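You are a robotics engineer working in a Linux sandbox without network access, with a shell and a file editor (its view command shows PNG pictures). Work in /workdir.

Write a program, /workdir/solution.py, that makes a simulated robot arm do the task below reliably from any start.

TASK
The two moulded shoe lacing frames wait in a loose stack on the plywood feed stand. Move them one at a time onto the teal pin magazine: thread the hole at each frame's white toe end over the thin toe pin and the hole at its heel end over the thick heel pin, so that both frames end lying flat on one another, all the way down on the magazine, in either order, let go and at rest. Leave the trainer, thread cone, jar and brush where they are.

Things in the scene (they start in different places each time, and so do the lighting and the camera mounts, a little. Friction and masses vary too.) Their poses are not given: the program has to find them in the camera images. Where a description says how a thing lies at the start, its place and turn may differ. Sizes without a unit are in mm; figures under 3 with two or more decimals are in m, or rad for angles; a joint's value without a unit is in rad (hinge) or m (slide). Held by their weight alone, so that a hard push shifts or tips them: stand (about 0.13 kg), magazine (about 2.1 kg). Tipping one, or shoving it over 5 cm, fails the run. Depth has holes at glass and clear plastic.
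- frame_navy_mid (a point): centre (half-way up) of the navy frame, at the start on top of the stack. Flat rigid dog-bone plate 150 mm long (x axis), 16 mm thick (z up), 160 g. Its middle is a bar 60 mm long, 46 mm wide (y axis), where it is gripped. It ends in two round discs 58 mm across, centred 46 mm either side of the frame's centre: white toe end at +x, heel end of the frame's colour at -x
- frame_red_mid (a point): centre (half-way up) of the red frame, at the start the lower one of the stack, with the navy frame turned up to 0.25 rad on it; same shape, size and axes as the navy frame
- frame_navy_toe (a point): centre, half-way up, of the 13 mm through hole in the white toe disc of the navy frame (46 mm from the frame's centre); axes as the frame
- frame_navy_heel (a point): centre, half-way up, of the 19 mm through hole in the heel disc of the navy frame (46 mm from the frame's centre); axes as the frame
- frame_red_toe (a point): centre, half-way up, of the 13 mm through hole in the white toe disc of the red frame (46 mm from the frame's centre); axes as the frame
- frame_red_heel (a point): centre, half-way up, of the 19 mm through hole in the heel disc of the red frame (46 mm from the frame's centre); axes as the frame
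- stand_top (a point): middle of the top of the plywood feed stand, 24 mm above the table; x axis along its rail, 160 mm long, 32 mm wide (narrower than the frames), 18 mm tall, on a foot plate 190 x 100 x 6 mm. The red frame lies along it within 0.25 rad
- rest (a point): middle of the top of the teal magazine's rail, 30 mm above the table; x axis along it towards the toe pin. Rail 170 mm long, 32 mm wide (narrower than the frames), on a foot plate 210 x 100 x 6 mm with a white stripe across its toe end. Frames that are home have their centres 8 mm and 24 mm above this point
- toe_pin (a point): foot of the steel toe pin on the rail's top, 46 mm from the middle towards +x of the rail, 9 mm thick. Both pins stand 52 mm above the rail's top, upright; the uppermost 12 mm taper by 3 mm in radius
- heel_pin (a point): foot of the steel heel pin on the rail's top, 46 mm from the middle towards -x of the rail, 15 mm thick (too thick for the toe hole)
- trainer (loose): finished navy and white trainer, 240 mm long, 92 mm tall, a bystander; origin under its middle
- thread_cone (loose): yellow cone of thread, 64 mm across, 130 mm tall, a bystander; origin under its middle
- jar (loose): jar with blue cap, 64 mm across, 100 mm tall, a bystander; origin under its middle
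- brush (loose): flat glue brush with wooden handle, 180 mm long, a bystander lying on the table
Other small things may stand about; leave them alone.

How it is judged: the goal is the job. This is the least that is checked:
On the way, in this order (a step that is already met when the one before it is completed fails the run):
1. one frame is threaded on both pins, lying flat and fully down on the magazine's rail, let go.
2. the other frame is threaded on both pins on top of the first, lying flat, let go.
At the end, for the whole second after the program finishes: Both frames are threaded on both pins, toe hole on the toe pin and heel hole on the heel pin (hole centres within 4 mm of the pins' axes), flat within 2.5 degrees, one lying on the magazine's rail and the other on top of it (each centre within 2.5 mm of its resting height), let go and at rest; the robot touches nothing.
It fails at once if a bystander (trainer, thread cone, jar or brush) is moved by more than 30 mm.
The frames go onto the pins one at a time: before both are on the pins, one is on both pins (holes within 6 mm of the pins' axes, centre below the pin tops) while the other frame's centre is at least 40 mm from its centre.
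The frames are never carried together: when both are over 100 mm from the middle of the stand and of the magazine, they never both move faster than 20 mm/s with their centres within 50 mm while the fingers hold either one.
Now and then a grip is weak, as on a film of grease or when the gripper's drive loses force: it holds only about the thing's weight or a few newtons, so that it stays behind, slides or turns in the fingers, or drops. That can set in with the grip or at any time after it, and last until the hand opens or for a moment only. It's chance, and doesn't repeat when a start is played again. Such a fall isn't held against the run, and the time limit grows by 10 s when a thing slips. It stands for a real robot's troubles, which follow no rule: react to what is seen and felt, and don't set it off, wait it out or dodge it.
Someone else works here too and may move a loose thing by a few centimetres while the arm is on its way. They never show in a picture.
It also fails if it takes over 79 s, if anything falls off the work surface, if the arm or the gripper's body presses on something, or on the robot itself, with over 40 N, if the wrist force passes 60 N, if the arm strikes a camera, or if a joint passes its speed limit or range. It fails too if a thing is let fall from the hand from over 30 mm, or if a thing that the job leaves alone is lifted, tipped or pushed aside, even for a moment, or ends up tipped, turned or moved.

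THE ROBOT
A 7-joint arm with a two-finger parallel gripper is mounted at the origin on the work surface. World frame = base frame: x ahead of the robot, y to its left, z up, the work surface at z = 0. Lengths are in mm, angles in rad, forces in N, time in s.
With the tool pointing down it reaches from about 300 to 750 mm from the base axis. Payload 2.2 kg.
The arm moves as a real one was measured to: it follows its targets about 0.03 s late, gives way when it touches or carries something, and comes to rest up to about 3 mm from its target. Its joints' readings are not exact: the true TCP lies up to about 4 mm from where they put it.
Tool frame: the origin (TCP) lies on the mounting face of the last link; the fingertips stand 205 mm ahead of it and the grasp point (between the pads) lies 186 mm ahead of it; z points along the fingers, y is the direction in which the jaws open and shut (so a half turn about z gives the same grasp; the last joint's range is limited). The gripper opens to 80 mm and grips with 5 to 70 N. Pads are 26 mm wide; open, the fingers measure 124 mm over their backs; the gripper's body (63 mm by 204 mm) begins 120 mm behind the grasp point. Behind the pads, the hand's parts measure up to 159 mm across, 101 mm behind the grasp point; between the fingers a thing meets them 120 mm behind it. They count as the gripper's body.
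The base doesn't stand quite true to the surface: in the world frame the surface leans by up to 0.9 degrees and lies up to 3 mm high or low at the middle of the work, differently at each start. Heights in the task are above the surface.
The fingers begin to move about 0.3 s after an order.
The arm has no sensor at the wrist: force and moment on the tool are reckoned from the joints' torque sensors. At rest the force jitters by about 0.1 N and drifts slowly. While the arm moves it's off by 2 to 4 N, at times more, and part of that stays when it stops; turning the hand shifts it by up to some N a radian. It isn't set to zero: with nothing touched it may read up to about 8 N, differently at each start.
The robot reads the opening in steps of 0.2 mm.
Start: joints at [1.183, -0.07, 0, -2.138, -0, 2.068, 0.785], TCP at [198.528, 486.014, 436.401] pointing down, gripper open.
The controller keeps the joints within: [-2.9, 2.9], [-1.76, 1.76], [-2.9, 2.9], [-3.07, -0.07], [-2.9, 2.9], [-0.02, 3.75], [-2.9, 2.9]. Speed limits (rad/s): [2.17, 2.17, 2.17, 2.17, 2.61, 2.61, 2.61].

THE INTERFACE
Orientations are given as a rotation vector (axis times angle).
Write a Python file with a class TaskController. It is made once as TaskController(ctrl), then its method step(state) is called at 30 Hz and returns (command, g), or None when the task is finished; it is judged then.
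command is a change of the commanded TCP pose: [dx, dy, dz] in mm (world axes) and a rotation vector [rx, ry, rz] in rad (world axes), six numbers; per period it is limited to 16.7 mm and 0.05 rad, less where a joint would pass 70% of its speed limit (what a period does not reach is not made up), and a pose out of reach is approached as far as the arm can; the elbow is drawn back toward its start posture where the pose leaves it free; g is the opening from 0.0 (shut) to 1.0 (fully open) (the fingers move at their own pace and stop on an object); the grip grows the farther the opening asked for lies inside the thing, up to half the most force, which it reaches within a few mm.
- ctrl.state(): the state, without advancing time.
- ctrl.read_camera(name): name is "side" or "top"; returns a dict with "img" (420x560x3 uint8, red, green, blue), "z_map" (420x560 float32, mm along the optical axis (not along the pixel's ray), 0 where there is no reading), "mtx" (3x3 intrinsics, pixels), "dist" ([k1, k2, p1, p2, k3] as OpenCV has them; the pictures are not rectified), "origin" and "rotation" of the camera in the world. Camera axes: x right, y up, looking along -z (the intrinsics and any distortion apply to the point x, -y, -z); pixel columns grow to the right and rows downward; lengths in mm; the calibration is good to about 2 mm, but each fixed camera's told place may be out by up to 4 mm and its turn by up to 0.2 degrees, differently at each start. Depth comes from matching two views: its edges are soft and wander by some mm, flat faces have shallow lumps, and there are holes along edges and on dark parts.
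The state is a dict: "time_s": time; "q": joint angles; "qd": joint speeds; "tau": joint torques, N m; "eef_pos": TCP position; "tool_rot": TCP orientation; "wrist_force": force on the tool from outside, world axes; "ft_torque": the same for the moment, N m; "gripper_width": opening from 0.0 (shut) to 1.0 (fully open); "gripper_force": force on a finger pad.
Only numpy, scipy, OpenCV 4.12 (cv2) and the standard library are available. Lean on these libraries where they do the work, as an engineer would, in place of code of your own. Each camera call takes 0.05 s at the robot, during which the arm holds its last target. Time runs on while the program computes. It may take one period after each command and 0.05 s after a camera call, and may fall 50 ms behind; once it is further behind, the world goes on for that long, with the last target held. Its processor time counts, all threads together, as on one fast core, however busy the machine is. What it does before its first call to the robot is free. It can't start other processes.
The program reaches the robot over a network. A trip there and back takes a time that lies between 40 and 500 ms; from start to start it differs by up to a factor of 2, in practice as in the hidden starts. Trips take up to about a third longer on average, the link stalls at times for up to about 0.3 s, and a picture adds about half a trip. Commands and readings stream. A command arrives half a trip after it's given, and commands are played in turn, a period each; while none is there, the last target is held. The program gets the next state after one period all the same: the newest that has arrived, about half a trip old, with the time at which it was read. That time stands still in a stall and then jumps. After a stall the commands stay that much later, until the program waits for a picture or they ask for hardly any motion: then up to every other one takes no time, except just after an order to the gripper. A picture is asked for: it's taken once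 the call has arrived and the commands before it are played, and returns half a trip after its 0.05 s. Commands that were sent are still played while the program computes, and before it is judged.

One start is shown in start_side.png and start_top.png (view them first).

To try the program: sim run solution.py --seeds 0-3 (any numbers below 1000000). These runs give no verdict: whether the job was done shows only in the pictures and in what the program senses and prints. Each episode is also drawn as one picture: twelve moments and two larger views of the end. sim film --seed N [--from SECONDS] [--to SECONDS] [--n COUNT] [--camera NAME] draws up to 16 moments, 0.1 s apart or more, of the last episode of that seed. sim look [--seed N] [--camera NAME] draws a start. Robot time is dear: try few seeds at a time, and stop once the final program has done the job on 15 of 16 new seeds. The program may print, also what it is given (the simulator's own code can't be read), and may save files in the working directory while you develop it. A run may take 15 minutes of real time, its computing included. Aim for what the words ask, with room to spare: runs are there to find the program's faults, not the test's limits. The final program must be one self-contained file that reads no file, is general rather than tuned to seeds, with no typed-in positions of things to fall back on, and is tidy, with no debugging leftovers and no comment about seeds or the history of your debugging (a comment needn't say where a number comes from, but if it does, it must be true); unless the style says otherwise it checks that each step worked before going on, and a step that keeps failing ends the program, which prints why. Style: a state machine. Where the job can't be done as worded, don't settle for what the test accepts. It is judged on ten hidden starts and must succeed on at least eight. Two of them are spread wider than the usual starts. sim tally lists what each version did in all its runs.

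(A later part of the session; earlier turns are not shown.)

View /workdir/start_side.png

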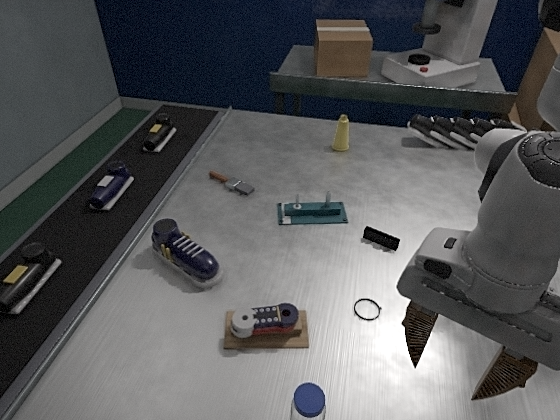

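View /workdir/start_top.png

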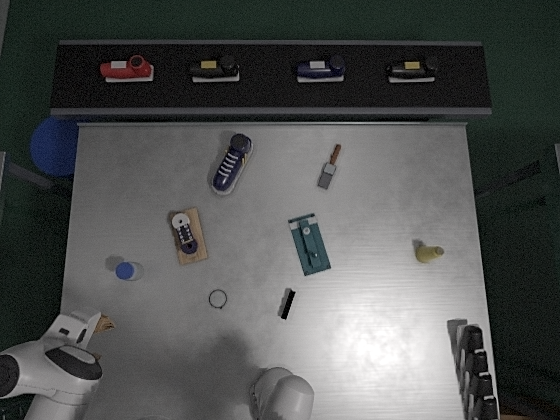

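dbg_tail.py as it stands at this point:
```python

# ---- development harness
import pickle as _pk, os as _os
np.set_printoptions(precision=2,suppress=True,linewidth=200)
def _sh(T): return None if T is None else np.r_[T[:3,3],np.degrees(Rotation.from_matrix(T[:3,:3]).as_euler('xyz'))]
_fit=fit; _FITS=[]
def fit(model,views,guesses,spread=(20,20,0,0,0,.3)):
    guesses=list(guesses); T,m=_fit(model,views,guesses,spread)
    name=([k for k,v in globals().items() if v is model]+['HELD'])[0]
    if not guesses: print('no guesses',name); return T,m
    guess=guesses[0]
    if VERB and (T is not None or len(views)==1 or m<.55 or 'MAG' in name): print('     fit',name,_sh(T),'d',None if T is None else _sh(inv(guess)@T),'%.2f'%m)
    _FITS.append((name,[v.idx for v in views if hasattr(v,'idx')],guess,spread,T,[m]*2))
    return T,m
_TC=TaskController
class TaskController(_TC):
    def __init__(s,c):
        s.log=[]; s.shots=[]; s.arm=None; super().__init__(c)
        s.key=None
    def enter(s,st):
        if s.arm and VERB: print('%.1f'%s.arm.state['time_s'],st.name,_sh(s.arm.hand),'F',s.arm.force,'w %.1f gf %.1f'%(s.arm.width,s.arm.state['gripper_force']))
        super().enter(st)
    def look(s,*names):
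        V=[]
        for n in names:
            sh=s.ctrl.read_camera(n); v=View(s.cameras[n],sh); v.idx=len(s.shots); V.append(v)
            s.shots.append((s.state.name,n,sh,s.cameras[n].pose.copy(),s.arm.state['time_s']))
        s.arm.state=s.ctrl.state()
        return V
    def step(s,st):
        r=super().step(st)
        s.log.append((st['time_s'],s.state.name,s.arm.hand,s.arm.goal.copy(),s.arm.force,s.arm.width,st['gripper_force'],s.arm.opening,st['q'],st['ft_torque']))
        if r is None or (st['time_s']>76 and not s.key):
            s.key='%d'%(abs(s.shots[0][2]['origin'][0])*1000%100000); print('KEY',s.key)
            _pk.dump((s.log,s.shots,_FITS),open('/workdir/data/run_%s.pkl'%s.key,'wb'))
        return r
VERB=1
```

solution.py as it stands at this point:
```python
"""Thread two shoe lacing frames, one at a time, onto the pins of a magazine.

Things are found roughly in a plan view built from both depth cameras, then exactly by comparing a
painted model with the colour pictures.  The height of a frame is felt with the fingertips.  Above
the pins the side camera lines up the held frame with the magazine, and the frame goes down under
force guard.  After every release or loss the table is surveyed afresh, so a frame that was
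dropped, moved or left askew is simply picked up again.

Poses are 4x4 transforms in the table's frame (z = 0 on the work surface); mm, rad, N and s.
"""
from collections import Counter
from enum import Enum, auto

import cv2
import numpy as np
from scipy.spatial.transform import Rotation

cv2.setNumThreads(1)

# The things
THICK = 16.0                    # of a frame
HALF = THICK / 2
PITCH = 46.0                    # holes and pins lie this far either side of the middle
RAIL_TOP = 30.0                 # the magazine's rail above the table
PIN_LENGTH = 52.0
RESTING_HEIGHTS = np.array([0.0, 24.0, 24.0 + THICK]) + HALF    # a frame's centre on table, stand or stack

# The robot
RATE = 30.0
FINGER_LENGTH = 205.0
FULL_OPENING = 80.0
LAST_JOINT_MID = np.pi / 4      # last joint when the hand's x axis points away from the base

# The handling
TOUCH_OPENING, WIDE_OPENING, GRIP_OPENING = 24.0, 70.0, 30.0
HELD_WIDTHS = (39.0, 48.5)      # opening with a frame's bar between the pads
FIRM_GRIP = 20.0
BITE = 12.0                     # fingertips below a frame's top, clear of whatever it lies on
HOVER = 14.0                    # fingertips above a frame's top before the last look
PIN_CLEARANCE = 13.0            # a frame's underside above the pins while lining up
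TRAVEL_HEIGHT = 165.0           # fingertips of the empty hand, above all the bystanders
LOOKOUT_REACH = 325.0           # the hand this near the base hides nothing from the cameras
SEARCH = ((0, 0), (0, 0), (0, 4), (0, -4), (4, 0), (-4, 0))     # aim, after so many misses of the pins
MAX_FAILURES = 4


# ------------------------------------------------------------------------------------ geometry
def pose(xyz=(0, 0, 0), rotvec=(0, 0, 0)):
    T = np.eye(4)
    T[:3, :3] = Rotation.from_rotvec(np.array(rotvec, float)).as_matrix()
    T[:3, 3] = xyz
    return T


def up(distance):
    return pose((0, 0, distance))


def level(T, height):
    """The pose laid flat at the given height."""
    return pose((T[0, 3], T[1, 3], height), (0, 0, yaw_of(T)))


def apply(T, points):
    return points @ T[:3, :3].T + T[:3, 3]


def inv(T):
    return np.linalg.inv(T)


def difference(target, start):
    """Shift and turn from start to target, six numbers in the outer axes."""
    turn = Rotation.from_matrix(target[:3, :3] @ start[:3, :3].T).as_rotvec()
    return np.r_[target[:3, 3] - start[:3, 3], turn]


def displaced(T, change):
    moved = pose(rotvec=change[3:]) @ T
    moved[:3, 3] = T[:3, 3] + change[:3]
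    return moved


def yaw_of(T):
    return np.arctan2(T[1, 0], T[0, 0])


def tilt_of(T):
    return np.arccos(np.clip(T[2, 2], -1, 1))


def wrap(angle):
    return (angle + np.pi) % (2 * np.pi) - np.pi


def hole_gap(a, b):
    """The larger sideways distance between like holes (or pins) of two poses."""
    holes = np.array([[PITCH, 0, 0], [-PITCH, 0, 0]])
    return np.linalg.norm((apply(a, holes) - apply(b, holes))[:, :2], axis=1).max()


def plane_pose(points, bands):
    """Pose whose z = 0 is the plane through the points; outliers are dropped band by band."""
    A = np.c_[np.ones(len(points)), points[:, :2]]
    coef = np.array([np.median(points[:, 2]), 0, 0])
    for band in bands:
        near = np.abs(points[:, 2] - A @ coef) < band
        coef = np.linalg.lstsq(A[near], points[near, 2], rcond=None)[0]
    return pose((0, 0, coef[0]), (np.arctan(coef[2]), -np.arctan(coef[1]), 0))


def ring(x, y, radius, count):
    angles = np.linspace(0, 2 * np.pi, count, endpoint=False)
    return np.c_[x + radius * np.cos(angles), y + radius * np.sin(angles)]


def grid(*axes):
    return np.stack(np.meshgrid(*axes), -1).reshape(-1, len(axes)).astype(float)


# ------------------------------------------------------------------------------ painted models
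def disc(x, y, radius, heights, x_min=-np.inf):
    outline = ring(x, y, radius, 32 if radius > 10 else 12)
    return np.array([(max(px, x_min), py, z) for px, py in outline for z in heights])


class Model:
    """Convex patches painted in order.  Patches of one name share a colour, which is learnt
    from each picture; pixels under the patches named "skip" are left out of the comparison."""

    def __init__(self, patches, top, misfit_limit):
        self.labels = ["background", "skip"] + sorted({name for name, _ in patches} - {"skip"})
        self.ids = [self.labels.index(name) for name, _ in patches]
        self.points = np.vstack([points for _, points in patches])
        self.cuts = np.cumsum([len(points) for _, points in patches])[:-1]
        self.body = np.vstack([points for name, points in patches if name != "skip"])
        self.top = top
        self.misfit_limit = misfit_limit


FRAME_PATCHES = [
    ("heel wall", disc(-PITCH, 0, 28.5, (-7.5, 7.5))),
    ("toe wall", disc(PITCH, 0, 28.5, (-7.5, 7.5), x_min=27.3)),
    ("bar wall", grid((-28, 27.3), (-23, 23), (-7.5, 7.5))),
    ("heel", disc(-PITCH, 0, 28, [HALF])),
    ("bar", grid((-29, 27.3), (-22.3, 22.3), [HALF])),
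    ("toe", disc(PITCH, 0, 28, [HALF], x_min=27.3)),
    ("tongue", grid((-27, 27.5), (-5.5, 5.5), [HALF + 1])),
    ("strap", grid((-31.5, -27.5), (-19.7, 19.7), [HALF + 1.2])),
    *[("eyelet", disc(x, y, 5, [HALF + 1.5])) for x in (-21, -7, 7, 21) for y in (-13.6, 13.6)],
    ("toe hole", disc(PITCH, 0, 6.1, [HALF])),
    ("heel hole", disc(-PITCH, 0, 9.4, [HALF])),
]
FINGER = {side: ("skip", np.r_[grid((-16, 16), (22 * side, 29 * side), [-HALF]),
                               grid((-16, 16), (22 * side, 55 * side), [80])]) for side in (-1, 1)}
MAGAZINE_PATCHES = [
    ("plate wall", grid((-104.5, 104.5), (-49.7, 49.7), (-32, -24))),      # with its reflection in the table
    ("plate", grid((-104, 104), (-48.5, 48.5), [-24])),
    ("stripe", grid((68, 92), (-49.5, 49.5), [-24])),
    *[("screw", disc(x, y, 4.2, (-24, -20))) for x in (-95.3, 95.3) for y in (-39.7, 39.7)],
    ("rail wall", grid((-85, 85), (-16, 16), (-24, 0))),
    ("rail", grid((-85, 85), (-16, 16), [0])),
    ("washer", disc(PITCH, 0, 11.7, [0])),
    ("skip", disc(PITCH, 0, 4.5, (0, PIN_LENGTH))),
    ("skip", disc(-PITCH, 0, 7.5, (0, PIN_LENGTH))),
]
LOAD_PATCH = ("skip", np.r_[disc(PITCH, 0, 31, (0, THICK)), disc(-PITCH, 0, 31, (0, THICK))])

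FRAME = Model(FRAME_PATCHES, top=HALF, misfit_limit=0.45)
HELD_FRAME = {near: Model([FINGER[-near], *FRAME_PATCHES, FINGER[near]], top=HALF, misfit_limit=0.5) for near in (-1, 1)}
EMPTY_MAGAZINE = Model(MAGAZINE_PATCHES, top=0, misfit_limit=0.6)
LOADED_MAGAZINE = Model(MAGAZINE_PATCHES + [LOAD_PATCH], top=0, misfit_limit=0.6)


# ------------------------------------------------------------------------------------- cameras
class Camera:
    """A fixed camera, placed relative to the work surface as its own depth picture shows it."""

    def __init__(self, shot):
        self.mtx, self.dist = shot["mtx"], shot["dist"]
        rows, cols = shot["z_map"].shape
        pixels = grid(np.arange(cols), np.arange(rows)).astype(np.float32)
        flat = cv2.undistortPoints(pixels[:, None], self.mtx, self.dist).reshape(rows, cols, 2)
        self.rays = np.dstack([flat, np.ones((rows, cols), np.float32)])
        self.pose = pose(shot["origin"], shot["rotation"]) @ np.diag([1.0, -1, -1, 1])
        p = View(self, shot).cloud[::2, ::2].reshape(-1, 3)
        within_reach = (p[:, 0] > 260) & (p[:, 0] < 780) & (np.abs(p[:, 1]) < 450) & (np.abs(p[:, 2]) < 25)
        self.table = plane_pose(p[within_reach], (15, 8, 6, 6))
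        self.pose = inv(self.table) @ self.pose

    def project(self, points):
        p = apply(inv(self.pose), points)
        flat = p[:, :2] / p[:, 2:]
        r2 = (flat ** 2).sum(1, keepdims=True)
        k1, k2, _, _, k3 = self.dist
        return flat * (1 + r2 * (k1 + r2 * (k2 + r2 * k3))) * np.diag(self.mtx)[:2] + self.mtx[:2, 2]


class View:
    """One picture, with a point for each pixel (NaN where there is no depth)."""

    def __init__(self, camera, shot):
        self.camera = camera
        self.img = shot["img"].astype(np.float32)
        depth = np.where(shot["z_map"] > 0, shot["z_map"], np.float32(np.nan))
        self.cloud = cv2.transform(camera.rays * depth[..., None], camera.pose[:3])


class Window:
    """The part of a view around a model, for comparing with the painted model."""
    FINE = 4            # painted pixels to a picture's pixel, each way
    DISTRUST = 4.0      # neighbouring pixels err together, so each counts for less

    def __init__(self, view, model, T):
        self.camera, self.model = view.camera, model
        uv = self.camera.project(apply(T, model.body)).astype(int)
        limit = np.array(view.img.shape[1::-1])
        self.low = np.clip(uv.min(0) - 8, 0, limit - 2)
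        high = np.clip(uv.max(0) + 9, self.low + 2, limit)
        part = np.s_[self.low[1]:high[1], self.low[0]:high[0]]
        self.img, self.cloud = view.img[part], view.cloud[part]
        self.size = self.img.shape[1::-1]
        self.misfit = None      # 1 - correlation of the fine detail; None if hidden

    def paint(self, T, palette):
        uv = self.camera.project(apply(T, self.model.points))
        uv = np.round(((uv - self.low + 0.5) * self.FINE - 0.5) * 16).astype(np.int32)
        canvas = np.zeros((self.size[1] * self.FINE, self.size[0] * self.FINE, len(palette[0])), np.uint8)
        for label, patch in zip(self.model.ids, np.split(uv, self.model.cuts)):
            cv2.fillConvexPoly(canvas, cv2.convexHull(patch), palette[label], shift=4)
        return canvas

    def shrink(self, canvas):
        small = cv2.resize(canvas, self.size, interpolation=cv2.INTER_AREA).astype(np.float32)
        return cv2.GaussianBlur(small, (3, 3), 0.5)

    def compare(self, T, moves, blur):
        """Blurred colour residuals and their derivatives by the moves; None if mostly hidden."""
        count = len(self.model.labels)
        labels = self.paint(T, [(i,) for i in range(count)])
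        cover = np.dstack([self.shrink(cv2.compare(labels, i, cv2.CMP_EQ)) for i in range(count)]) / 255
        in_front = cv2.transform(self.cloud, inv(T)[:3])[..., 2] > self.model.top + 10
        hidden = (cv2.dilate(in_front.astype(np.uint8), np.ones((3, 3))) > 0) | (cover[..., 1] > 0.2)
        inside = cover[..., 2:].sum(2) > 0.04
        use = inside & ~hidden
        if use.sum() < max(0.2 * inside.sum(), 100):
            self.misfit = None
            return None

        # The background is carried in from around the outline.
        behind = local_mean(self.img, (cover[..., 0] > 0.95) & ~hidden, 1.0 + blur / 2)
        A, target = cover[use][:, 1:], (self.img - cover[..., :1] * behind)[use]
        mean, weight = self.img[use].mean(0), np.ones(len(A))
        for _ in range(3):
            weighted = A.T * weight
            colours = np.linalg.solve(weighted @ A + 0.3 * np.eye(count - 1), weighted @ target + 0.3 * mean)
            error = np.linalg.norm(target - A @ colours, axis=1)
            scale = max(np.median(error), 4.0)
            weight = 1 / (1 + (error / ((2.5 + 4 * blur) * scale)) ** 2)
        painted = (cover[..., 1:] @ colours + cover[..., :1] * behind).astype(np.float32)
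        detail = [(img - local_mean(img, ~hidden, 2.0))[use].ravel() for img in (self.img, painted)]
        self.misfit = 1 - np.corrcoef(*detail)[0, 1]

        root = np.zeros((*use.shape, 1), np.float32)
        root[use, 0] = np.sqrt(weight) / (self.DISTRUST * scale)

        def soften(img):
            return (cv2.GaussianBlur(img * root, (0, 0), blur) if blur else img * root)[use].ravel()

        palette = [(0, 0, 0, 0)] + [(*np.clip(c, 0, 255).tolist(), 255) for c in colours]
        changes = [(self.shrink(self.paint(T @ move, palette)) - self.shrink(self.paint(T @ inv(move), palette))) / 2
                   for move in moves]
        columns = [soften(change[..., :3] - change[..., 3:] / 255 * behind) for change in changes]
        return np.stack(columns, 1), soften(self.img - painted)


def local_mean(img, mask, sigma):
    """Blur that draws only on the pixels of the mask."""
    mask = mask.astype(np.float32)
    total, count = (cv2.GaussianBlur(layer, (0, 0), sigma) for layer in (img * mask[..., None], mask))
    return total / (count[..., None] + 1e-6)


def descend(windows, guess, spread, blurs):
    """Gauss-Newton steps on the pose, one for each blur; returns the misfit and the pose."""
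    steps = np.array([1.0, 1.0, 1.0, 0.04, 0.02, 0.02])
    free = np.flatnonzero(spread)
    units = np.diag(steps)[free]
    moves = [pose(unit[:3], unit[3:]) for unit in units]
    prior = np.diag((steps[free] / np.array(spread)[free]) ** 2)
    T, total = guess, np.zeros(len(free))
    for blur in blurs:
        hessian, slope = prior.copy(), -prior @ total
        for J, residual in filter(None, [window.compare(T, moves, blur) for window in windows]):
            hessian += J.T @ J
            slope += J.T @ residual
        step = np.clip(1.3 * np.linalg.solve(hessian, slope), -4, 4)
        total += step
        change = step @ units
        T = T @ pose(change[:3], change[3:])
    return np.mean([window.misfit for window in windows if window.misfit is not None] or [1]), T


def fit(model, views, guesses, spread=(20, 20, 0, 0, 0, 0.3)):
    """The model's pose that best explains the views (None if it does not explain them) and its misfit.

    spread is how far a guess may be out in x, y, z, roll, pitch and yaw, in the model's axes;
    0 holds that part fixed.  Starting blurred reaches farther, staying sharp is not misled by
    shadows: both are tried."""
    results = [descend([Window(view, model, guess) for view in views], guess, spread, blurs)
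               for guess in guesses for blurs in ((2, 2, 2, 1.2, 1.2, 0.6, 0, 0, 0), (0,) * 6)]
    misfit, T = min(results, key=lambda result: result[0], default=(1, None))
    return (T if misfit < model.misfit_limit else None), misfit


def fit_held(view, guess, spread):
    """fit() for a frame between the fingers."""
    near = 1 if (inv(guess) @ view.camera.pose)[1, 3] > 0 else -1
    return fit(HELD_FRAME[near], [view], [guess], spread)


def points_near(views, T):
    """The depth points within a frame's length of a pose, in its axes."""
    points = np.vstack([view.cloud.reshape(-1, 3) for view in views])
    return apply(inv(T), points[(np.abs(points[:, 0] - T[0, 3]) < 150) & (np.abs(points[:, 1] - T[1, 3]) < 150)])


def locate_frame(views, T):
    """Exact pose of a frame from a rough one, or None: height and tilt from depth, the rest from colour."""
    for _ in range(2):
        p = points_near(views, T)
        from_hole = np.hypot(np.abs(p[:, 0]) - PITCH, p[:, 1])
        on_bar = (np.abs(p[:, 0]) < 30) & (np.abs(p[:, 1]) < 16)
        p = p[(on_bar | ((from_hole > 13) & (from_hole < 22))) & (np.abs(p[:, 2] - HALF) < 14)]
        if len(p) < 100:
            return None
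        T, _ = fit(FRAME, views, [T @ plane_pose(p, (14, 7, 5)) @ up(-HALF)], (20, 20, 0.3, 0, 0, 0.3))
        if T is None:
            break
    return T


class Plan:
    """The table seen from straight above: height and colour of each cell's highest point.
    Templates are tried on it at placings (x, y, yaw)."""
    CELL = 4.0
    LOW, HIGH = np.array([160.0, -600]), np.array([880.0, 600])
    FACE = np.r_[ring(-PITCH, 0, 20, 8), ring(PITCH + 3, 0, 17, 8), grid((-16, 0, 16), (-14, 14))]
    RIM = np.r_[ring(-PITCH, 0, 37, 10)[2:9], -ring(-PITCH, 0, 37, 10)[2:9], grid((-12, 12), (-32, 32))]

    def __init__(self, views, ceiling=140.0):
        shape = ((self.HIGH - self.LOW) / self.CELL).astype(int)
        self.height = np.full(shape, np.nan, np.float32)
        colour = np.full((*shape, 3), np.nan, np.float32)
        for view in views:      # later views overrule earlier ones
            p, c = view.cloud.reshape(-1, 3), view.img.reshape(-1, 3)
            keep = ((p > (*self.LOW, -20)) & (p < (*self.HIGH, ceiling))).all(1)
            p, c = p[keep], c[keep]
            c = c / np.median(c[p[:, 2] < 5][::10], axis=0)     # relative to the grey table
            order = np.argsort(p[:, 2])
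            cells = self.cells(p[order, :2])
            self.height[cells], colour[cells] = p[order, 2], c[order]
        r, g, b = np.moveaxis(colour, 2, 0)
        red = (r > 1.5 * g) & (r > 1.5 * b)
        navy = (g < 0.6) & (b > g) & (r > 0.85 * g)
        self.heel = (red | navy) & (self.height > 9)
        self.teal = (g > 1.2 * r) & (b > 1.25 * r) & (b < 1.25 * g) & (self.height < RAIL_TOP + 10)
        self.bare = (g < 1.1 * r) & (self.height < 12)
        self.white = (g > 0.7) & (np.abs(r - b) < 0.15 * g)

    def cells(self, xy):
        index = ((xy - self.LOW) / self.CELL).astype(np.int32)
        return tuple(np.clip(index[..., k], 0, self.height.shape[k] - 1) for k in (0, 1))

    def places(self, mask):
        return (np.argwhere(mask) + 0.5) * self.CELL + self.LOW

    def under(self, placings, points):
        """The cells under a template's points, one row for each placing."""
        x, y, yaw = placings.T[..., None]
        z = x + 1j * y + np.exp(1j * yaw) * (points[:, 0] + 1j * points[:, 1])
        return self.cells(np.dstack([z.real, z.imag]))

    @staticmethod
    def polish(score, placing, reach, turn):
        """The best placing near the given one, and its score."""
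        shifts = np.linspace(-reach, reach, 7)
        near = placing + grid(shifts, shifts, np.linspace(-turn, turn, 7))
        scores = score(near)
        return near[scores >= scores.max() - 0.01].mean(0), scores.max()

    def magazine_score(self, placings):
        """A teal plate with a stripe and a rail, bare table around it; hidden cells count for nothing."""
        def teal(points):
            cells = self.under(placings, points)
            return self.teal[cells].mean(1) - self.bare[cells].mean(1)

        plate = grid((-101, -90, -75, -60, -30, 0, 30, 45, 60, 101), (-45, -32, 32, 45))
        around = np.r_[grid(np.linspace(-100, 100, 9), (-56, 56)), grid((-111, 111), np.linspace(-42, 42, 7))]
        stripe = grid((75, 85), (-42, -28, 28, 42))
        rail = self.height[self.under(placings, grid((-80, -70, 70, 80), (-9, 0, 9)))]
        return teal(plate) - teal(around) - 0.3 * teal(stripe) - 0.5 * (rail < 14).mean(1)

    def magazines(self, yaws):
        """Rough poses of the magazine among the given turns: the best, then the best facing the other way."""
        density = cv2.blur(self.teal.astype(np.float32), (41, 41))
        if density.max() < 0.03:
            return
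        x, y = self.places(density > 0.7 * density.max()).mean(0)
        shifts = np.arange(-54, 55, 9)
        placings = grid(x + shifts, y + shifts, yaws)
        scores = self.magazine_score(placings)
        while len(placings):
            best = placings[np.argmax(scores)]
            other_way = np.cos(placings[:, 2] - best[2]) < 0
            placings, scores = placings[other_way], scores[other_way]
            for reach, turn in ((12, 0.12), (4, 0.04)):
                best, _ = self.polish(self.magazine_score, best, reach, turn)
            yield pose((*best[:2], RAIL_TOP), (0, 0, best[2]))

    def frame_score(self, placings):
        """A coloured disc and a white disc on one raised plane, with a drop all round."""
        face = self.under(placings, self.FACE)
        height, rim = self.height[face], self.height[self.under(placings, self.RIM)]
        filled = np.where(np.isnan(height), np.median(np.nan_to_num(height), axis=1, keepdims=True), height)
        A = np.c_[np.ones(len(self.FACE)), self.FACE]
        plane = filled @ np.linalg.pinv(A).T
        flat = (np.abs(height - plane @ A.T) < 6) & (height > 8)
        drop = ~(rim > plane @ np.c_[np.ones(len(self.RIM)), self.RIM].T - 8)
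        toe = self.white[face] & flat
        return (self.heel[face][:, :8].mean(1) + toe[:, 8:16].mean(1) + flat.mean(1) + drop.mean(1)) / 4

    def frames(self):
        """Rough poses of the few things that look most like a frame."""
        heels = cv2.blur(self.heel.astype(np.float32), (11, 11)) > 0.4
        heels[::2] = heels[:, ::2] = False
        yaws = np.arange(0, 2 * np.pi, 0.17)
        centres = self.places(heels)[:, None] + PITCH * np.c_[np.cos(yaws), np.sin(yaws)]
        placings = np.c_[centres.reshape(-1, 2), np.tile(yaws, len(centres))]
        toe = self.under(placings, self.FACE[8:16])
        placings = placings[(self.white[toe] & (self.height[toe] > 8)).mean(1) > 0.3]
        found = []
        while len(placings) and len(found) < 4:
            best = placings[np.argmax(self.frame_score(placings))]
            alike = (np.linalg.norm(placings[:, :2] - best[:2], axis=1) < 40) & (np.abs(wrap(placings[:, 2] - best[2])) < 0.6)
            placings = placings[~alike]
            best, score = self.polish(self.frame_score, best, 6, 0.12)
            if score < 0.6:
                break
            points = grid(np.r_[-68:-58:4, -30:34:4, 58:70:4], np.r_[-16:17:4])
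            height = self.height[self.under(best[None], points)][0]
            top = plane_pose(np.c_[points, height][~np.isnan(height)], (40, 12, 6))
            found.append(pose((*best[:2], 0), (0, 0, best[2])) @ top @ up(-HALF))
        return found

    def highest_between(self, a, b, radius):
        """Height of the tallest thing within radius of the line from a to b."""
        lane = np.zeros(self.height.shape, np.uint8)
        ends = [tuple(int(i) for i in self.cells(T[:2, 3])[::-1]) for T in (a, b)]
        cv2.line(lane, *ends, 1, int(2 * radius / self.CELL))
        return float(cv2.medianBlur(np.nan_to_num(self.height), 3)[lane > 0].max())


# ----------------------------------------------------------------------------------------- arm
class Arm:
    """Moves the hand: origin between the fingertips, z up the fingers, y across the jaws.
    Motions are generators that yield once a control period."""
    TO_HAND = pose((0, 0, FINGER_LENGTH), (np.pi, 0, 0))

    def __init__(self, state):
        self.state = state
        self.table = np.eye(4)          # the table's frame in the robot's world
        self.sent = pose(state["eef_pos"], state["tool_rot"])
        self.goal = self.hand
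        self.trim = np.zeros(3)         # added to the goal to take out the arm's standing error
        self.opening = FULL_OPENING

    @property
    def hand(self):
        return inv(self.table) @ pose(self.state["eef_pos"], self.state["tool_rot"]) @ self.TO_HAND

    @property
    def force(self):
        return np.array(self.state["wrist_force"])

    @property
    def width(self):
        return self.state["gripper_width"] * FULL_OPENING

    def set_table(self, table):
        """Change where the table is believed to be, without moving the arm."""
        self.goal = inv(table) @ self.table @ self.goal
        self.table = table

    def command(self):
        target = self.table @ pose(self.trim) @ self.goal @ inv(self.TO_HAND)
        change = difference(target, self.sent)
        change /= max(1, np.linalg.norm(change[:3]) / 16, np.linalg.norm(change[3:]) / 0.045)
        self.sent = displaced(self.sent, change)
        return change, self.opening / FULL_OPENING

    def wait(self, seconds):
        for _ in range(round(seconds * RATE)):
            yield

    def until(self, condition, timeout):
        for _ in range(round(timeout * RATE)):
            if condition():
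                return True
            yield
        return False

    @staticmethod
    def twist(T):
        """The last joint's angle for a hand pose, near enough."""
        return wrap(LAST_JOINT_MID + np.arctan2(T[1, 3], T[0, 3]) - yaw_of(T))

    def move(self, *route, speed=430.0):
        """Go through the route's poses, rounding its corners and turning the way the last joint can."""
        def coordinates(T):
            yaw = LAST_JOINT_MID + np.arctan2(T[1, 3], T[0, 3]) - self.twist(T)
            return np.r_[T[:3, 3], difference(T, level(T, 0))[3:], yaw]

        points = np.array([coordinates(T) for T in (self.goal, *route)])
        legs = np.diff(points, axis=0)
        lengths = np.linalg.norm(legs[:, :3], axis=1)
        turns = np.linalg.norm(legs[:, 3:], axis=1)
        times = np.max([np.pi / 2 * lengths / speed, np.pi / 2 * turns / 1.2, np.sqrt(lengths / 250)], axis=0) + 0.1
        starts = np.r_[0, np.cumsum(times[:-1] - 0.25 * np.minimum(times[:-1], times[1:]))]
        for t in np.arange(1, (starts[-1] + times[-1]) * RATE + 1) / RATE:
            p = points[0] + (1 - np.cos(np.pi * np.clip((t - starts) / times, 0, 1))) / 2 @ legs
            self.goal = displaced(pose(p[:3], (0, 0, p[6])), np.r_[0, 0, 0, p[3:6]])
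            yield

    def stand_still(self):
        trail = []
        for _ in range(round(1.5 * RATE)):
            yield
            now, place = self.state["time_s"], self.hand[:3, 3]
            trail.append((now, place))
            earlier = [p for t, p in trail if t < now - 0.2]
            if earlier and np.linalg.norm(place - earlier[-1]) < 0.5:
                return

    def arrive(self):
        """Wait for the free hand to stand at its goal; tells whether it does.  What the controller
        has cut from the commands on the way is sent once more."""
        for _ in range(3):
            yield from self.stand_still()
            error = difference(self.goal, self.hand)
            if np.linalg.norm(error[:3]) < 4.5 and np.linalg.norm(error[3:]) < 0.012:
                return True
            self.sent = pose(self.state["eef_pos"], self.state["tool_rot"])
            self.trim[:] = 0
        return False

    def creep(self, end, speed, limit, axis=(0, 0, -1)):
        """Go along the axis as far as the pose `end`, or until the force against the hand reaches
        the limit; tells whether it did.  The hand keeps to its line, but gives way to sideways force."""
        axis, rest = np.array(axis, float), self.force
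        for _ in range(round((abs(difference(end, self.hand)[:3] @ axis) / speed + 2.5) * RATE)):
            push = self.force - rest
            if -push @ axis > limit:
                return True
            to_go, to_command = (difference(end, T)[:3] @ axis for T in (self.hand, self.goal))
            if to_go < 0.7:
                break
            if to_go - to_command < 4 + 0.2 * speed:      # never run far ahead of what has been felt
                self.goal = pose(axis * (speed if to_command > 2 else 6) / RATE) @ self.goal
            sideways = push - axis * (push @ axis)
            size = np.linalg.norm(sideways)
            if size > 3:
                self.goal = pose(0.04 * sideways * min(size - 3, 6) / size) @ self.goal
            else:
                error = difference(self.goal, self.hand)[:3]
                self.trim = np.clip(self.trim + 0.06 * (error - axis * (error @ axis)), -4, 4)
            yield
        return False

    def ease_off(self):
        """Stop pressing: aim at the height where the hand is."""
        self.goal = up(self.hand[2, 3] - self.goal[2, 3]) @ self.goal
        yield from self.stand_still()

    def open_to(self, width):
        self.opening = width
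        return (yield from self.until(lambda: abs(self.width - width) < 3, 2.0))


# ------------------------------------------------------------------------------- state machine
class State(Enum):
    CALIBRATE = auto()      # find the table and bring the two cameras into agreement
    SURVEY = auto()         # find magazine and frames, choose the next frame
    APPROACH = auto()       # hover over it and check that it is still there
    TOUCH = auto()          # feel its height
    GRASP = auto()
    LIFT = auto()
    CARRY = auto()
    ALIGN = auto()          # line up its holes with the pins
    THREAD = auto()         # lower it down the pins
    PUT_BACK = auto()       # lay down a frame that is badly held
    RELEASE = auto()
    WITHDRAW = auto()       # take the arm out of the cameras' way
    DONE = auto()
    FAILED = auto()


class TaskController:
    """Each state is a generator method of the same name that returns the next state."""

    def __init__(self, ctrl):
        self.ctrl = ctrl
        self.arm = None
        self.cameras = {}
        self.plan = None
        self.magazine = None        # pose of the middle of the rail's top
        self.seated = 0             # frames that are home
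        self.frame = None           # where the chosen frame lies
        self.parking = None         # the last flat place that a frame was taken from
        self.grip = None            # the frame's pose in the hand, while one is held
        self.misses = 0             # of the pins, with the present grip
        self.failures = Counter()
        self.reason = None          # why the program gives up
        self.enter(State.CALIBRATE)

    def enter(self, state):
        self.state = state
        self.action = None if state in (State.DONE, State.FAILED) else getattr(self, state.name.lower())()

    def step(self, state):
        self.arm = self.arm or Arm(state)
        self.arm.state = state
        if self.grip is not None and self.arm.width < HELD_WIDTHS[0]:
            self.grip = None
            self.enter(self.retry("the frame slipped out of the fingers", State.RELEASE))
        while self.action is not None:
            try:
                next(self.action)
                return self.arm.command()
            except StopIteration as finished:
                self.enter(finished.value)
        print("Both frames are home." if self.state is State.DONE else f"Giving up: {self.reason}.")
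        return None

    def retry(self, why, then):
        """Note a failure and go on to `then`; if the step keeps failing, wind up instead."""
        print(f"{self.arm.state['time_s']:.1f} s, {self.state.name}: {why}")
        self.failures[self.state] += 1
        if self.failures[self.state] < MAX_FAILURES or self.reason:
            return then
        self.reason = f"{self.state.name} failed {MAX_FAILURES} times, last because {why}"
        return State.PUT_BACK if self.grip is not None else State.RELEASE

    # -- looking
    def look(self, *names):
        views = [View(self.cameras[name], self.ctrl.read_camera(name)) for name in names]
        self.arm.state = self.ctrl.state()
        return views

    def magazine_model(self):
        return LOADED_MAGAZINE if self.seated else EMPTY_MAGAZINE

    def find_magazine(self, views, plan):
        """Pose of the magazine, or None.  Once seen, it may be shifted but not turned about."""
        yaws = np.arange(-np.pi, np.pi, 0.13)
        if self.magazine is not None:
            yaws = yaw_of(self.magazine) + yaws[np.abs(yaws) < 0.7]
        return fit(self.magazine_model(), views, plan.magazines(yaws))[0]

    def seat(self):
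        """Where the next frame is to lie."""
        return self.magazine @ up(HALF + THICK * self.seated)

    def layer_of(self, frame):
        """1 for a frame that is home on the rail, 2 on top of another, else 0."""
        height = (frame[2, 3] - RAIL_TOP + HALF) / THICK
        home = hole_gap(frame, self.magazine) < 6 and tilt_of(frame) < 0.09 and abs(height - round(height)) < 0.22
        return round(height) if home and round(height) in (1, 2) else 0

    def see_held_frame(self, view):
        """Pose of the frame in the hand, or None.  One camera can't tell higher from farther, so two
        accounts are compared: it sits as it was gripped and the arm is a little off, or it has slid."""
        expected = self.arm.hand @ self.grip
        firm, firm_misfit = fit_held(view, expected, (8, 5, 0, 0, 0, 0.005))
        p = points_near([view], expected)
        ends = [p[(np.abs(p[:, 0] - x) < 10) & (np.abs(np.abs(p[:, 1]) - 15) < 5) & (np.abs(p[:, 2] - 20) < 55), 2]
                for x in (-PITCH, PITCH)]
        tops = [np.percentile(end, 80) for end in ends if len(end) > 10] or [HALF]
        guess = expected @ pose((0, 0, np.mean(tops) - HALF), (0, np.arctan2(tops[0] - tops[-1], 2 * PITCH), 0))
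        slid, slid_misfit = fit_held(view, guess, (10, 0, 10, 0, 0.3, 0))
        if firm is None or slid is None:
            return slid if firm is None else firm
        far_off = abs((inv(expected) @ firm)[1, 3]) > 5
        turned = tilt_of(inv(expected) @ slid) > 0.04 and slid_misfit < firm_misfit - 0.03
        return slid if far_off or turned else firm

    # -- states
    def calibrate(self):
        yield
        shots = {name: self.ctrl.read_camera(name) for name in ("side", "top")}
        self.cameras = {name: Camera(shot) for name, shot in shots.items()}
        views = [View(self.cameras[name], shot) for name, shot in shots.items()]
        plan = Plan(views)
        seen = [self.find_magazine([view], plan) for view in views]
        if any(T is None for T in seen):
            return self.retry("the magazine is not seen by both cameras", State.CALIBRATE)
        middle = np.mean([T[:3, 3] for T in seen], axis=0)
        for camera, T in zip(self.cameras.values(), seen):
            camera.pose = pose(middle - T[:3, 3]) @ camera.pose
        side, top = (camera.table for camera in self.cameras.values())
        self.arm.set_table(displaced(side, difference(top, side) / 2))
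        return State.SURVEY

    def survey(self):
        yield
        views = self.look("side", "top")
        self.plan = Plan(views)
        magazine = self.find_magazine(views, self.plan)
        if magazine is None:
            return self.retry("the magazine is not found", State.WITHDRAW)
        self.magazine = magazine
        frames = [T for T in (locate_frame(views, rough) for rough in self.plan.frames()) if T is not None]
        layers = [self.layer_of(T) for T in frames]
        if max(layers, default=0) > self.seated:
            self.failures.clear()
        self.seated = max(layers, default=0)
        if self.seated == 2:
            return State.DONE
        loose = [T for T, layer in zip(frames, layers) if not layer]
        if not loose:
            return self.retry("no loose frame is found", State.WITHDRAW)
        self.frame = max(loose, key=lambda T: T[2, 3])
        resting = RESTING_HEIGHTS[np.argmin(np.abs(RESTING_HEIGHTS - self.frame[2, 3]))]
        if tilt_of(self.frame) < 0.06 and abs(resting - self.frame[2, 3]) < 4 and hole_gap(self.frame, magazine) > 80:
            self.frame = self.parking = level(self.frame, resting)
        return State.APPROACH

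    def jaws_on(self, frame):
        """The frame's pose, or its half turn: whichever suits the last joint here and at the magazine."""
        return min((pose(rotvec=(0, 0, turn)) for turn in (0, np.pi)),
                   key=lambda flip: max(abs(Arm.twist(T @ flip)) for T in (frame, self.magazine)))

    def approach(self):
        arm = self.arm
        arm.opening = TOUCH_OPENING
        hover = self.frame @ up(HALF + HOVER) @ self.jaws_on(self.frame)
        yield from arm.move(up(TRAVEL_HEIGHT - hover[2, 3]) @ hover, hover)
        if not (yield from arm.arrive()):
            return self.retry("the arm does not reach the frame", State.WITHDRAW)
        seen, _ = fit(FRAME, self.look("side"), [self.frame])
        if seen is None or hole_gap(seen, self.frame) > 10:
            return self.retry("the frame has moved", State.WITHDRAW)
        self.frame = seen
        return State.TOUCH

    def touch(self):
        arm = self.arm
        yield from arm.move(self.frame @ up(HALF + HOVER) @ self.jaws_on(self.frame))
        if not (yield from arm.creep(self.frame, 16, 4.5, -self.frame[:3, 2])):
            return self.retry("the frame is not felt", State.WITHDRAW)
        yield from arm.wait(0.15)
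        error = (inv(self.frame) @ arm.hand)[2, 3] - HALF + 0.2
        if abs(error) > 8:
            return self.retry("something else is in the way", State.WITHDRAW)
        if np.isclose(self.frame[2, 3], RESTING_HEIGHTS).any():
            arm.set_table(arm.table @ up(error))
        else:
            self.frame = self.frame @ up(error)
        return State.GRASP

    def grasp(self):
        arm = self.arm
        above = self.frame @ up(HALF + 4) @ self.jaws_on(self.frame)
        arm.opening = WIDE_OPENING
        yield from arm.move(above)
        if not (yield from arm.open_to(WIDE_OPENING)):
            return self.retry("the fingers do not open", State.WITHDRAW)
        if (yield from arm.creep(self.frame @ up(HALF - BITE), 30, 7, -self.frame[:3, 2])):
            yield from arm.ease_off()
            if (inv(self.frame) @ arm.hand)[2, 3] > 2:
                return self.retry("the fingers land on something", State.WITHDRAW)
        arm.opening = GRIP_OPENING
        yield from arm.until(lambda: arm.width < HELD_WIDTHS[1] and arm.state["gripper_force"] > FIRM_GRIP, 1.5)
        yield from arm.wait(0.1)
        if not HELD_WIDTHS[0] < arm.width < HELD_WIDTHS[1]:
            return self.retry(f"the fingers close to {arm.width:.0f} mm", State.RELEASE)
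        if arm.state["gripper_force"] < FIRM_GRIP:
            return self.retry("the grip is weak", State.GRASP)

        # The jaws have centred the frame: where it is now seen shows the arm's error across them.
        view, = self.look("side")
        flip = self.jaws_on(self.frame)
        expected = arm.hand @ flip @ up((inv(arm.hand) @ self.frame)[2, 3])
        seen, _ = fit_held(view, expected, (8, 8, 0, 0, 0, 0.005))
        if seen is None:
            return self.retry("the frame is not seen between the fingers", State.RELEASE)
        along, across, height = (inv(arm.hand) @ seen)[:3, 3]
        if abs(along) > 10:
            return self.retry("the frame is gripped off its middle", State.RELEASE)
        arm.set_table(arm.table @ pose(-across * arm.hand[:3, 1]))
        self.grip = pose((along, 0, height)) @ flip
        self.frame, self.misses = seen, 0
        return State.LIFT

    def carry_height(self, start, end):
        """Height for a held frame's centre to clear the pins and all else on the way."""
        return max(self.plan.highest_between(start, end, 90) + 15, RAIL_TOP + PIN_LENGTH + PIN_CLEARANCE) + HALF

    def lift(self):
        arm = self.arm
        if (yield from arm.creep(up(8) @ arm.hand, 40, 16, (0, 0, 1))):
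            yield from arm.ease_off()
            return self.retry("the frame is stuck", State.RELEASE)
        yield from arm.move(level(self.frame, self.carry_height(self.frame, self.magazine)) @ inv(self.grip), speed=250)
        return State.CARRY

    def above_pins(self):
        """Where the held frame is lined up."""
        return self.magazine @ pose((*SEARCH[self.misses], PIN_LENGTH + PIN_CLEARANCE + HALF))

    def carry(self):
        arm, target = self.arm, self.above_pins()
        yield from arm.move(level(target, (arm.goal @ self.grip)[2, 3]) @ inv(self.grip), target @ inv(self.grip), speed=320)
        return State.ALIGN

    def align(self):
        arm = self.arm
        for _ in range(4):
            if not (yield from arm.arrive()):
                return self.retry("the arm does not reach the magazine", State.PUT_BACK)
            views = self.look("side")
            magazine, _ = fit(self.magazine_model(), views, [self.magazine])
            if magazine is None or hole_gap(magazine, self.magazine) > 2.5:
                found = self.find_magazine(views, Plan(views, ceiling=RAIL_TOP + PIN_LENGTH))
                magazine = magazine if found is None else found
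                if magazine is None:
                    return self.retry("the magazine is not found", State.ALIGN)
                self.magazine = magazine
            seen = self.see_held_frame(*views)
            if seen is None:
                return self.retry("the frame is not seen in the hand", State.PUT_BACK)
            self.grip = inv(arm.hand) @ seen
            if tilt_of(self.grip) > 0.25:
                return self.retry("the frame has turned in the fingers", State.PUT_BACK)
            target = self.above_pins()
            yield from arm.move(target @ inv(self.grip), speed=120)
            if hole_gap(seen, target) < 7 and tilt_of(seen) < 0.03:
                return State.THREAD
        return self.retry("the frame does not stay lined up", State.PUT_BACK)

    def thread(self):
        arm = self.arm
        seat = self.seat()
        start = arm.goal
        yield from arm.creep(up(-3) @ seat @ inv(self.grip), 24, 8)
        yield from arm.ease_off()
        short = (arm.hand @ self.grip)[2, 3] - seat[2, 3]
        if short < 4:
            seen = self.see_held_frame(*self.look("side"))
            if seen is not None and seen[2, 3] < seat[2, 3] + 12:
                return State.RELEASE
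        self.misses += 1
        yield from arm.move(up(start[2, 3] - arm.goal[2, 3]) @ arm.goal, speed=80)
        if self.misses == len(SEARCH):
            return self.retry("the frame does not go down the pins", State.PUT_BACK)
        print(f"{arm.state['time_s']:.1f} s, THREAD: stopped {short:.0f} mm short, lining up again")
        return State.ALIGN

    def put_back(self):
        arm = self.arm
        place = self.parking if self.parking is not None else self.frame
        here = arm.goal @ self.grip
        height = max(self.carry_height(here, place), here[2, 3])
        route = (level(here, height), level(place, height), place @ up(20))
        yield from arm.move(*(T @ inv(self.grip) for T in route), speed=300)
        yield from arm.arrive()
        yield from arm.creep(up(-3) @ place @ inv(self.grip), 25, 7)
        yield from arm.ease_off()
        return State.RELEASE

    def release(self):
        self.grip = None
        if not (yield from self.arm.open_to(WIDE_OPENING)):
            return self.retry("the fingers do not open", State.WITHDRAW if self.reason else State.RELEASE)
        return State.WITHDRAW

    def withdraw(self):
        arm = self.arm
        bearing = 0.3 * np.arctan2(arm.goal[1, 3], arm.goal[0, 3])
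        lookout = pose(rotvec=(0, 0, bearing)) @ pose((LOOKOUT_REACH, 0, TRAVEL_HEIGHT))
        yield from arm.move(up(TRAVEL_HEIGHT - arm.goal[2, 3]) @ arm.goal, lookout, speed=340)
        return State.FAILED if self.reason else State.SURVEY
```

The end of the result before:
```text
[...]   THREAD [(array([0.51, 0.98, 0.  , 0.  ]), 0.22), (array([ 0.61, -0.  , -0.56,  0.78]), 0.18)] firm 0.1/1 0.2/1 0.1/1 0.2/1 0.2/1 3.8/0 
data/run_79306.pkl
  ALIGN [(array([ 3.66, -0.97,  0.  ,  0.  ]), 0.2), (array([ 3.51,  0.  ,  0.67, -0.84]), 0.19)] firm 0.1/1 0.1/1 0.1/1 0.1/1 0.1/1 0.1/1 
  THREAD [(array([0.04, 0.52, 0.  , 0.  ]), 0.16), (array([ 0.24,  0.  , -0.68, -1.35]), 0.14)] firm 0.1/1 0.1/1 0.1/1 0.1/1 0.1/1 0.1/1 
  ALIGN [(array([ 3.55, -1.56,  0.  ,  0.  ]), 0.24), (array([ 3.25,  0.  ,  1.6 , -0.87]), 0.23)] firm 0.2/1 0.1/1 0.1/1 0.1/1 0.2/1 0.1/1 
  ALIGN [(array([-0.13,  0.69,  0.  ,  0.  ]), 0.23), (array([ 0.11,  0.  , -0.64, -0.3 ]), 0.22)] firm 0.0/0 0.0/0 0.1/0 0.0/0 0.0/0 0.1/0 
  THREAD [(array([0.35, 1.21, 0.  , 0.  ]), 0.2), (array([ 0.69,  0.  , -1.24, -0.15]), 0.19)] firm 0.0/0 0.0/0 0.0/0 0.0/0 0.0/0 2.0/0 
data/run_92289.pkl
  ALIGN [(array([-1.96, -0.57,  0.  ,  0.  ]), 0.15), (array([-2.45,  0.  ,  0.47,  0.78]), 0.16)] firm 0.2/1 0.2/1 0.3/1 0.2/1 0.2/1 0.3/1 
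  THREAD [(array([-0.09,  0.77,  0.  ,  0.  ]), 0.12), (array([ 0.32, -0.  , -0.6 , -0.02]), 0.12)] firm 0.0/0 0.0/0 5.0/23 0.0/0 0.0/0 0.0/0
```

```bash
cd /workdir; python3 - <<'E'
s=open('solution.py').read()
def rep(a,b,cnt=1):
    global s
    assert s.count(a)>=1,a
    s=s.replace(a,b)
rep('''        # The jaws have centred the frame: where it is now seen shows the arm's error across them.
''','')
rep('''        along, across, height = (inv(arm.hand) @ seen)[:3, 3]
        if abs(along) > 10:
            return self.retry("the frame is gripped off its middle", State.RELEASE)
        arm.set_table(arm.table @ pose(-across * arm.hand[:3, 1]))
        self.grip = pose((along, 0, height)) @ flip
''','''        if abs((inv(arm.hand) @ seen)[0, 3]) > 10:
            return self.retry("the frame is gripped off its middle", State.RELEASE)
        self.note_grip(seen, learn=not self.seated)     # what was learnt at the pins is worth more
''')
rep('''            self.grip = inv(arm.hand) @ seen
''','''            self.note_grip(seen, learn=True)
''')
rep('''    # -- states
''','''    def note_grip(self, seen, learn):
        """The jaws centre the frame, so what is seen of an offset across them is the arm's own error."""
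        self.grip = inv(self.arm.hand) @ seen
        if learn:
            self.arm.set_table(self.arm.table @ pose(-self.grip[1, 3] * self.arm.hand[:3, 1]))
        self.grip[1, 3] = 0

    # -- states
''')
open('solution.py','w').write(s)
s=open('dbg_tail.py').read()
rep("if VERB and (T is not None","if VERB>1 and (T is not None")
rep("if s.arm and VERB:","if s.arm and VERB>1:")
rep("        super().enter(st)","""        if s.arm and VERB==1:
            if st.name in('RELEASE',) and s.grip is not None: print('%.1f'%s.arm.state['time_s'],'release at',_sh(inv(s.seat())@s.arm.hand@s.grip))
            if st.name in('APPROACH',): print('%.1f'%s.arm.state['time_s'],'frame',_sh(s.frame),'mag',_sh(s.magazine))
        super().enter(st)
    def layer_of(s,T):
        r=super().layer_of(T)
        if r or hole_gap(T,s.magazine)<60: print('    layer',r,_sh(inv(s.magazine)@T))
        return r
    def see_held_frame(s,v):
        e=s.arm.hand@s.grip; T=super().see_held_frame(v); print('    held',s.state.name,None if T is None else _sh(inv(e)@T),'%.2f %.2f'%(_FITS[-2][5][0],_FITS[-1][5][0])); return T""")
rep("print('KEY',s.key)","""print('KEY',s.key,'worst misfits',{n:round(float(max([f[5][0] for f in _FITS if f[0]==n and f[4] is not None] or [0])),2) for n in('FRAME','EMPTY_MAGAZINE','LOADED_MAGAZINE')},'best rejected',round(float(min([f[5][0] for f in _FITS if f[0]=='FRAME' and f[4] is None] or [1])),2))""")
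open('dbg_tail.py','w').write(s)
E
cat solution.py dbg_tail.py > dbg.py; sim run dbg.py --seeds 4-9 | grep -v drawn
```

```text
seed 4: ran (43.01 s, 4.44 s of it while the program computed)
  peaks (forces smoothed over 0.04 s; joint_speed as a share of its limit): {'wrist_N': 7.67, 'joint_speed': 0.5}
  printed:
    1.1 frame [571.68 131.7   48.     0.     0.   -13.03] mag [ 521.99 -276.4    30.      0.      0.    -18.93]
        held ALIGN [-1.48 -0.68  0.    0.    0.    0.08] 0.17 0.18
        held THREAD [-0.02  0.13  0.   -0.    0.   -0.07] 0.15 0.15
    18.7 release at [ 0.59 -0.08  0.26  0.09 -0.03 -0.01]
        layer 1 [ 0.28 -0.1   8.1   0.09  0.01 -0.42]
    22.1 frame [567.   129.91  32.     0.     0.   -26.13] mag [ 522.33 -276.39   30.      0.      0.    -18.82]
        held ALIGN [-1.65  0.32 -0.    0.    0.    0.06] 0.22 0.22
        held THREAD [ 0.3   0.18  0.   -0.    0.    0.02] 0.18 0.18
    37.2 release at [ 0.6  -0.08  0.08  0.09 -0.02 -0.01]
        layer 2 [ 1.24 -0.77 23.86 -1.34 -0.06 -0.07]
    Both frames are home.
    KEY 92289 worst misfits {'FRAME': 0.19, 'EMPTY_MAGAZINE': 0.32, 'LOADED_MAGAZINE': 0.33} best rejected 0.58
seed 5: ran (57.98 s, 5.58 s of it while the program computed)
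  peaks (forces smoothed over 0.04 s; joint_speed as a share of its limit): {'wrist_N': 9.53, 'joint_speed': 0.62}
  printed:
    1.3 frame [ 542.52 -269.02   48.      0.      0.    -17.33] mag [626.7  164.87  30.     0.     0.   -26.22]
        held ALIGN [ 1.07  1.05  0.    0.    0.   -0.06] 0.14 0.14
        held THREAD [ 0.14  0.33  0.    0.    0.   -0.16] 0.14 0.34
    20.0 release at [ 0.36  0.29 -0.11 -0.05 -0.04 -0.11]
        layer 1 [ 0.43  0.6   7.82 -1.26  0.06 -0.45]
    23.4 frame [ 536.2  -270.5    32.      0.      0.    -14.21] mag [626.9  164.89  30.     0.     0.   -26.15]
    33.5 s, LIFT: the frame slipped out of the fingers
        layer 1 [ 0.16  0.96  8.17  0.28  0.26 -0.45]
    36.8 frame [ 537.6  -272.18   32.      0.      0.    -15.02] mag [626.94 164.89  30.     0.     0.   -26.18]
        held ALIGN [ 1.27 -0.04  0.    0.    0.    0.35] 0.16 0.16
        held THREAD [0.23 0.13 0.   0.   0.   0.25] 0.13 0.14
    52.0 release at [ 0.42  0.39 -0.27 -0.06 -0.05 -0.11]
        layer 2 [ 0.38  0.99 24.17 -0.89  0.68  0.71]
    Both frames are home.
    KEY 53735 worst misfits {'FRAME': 0.14, 'EMPTY_MAGAZINE': 0.24, 'LOADED_MAGAZINE': 0.16} best rejected 0.61
seed 6: ran (44.07 s, 4.51 s of it while the program computed)
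  peaks (forces smoothed over 0.04 s; joint_speed as a share of its limit): {'wrist_N': 12.56, 'joint_speed': 0.45}
  printed:
    1.4 frame [486.24 130.57  48.     0.     0.   -34.53] mag [ 544.89 -225.42   30.      0.      0.     -9.85]
        held ALIGN [-1.79 -3.55  0.   -0.    0.    0.01] 0.14 0.14
        held THREAD [ 0.06 -0.05 -0.   -0.    0.   -0.09] 0.14 0.12
    18.8 release at [ 0.58 -0.14 -0.69  0.09 -0.03 -0.01]
        layer 1 [-0.34  0.67  8.37  0.13  0.58 -0.51]
    22.2 frame [479.73 130.48  32.     0.     0.   -21.42] mag [ 545.1  -225.38   30.      0.      0.     -9.77]
        held ALIGN [-1.05 -0.2   0.    0.    0.   -0.01] 0.13 0.12
        held THREAD [ 0.25  0.43  0.   -0.    0.    0.01] 0.17 0.17
    38.5 release at [ 0.54 -0.14 -0.83  0.08 -0.03 -0.  ]
        layer 2 [-0.07  0.78 23.55  0.65  0.22 -0.04]
    Both frames are home.
    KEY 79389 worst misfits {'FRAME': 0.17, 'EMPTY_MAGAZINE': 0.25, 'LOADED_MAGAZINE': 0.26} best rejected 0.64
seed 7: ran (43.59 s, 4.53 s of it while the program computed)
  peaks (forces smoothed over 0.04 s; joint_speed as a share of its limit): {'wrist_N': 11.02, 'joint_speed': 0.45}
  printed:
    1.1 frame [ 514.98 -250.57   48.      0.      0.     -8.23] mag [557.15 141.8   30.     0.     0.    18.51]
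        held ALIGN [ 0.57 -1.25  0.    0.    0.    0.02] 0.17 0.17
        held THREAD [ 0.14  0.13  0.    0.    0.   -0.23] 0.17 0.16
    18.9 release at [ 0.67 -0.09  0.43 -0.07 -0.01 -0.09]
        layer 1 [ 0.43 -0.41  7.74 -1.61  0.37 -0.85]
    22.0 frame [ 515.6  -250.72   32.      0.      0.    -22.61] mag [556.95 141.77  30.     0.     0.    18.47]
        held ALIGN [ 1.23  0.38  0.    0.    0.   -0.04] 0.18 0.18
        held THREAD [-0.31 -2.38  0.   -0.    0.    0.04] 0.16 0.16
    38.1 release at [ 0.77 -0.07 -2.31 -0.09 -0.09 -0.1 ]
        layer 2 [ 0.18 -0.77 23.57 -0.58  0.24 -0.15]
    Both frames are home.
    KEY 46246 worst misfits {'FRAME': 0.22, 'EMPTY_MAGAZINE': 0.2, 'LOADED_MAGAZINE': 0.2} best rejected 0.56
seed 8: ran (42.91 s, 4.7 s of it while the program computed)
  peaks (forces smoothed over 0.04 s; joint_speed as a share of its limit): {'wrist_N': 10.93, 'joint_speed': 0.51}; upsets: ['magazine was moved 16 mm at 12.4 s']
  printed:
    1.0 frame [380.89 355.92  48.     0.     0.     0.66] mag [ 455.27 -100.7    30.      0.      0.     -7.45]
        held ALIGN [-1.85 -2.92  0.    0.    0.    0.03] 0.30 0.30
        held ALIGN [-0.06 -0.14 -0.    0.    0.    0.08] 0.26 0.26
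        held THREAD [-0.33  0.9   0.    0.    0.   -0.13] 0.17 0.16
    19.2 release at [ 0.73  0.01 -0.15 -0.09 -0.03 -0.1 ]
        layer 1 [ 0.32  0.73  7.6   0.16 -0.36 -0.58]
    22.0 frame [384.84 354.05  32.     0.     0.     7.61] mag [464.51 -87.58  30.     0.     0.    -7.44]
        held ALIGN [-2.08  0.04  0.   -0.    0.    0.08] 0.25 0.25
        held THREAD [ 0.01  1.24  0.    0.    0.   -0.04] 0.26 0.25
    37.9 release at [ 0.75  0.07 -0.38 -0.07 -0.02 -0.12]
        layer 2 [ 0.86  0.37 23.28 -0.12 -0.79 -0.24]
    Both frames are home.
    KEY 89314 worst misfits {'FRAME': 0.35, 'EMPTY_MAGAZINE': 0.32, 'LOADED_MAGAZINE': 0.32} best rejected 0.66
seed 9: ran (52.87 s, 5.67 s of it while the program computed)
  peaks (forces smoothed over 0.04 s; joint_speed as a share of its limit): {'wrist_N': 9.96, 'joint_speed': 0.43}; upsets: ['magazine was moved 22 mm at 12.6 s']
  printed:
    1.1 frame [ 461.47 -207.72   48.      0.      0.     -3.34] mag [478.59 107.88  30.     0.     0.    23.96]
        held ALIGN [-0.59 -4.21  0.    0.    0.    0.12] 0.27 0.29
        held ALIGN [ 0.1  -0.21  0.    0.    0.    0.08] 0.30 0.30
        held THREAD [-0.65  0.42  0.    0.    0.    0.05] 0.22 0.21
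    19.5 release at [ 0.81 -0.32 -0.52  0.06 -0.09  0.  ]
        layer 1 [ 1.23  1.4   8.19 -1.98  0.34 -0.78]
    22.2 frame [ 457.68 -211.7    32.      0.      0.      1.6 ] mag [459.98  96.61  30.     0.     0.    24.32]
    31.0 s, LIFT: the frame slipped out of the fingers
        layer 1 [ 1.18  1.47  7.98 -1.74  0.46 -0.41]
    33.8 frame [ 457.66 -208.89   32.      0.      0.      1.29] mag [459.99  96.72  30.     0.     0.    24.11]
        held ALIGN [0.29 0.79 0.   0.   0.   0.12] 0.33 0.33
        held THREAD [ 0.69  0.5  -0.    0.    0.    0.13] 0.23 0.23
    48.0 release at [ 0.71 -0.22 -0.72  0.09 -0.03  0.01]
        layer 2 [ 1.84  1.31 24.04 -0.23  1.39 -0.17]
    Both frames are home.
    KEY 91477 worst misfits {'FRAME': 0.34, 'EMPTY_MAGAZINE': 0.29, 'LOADED_MAGAZINE': 0.22} best rejected 0.56
6 run
```

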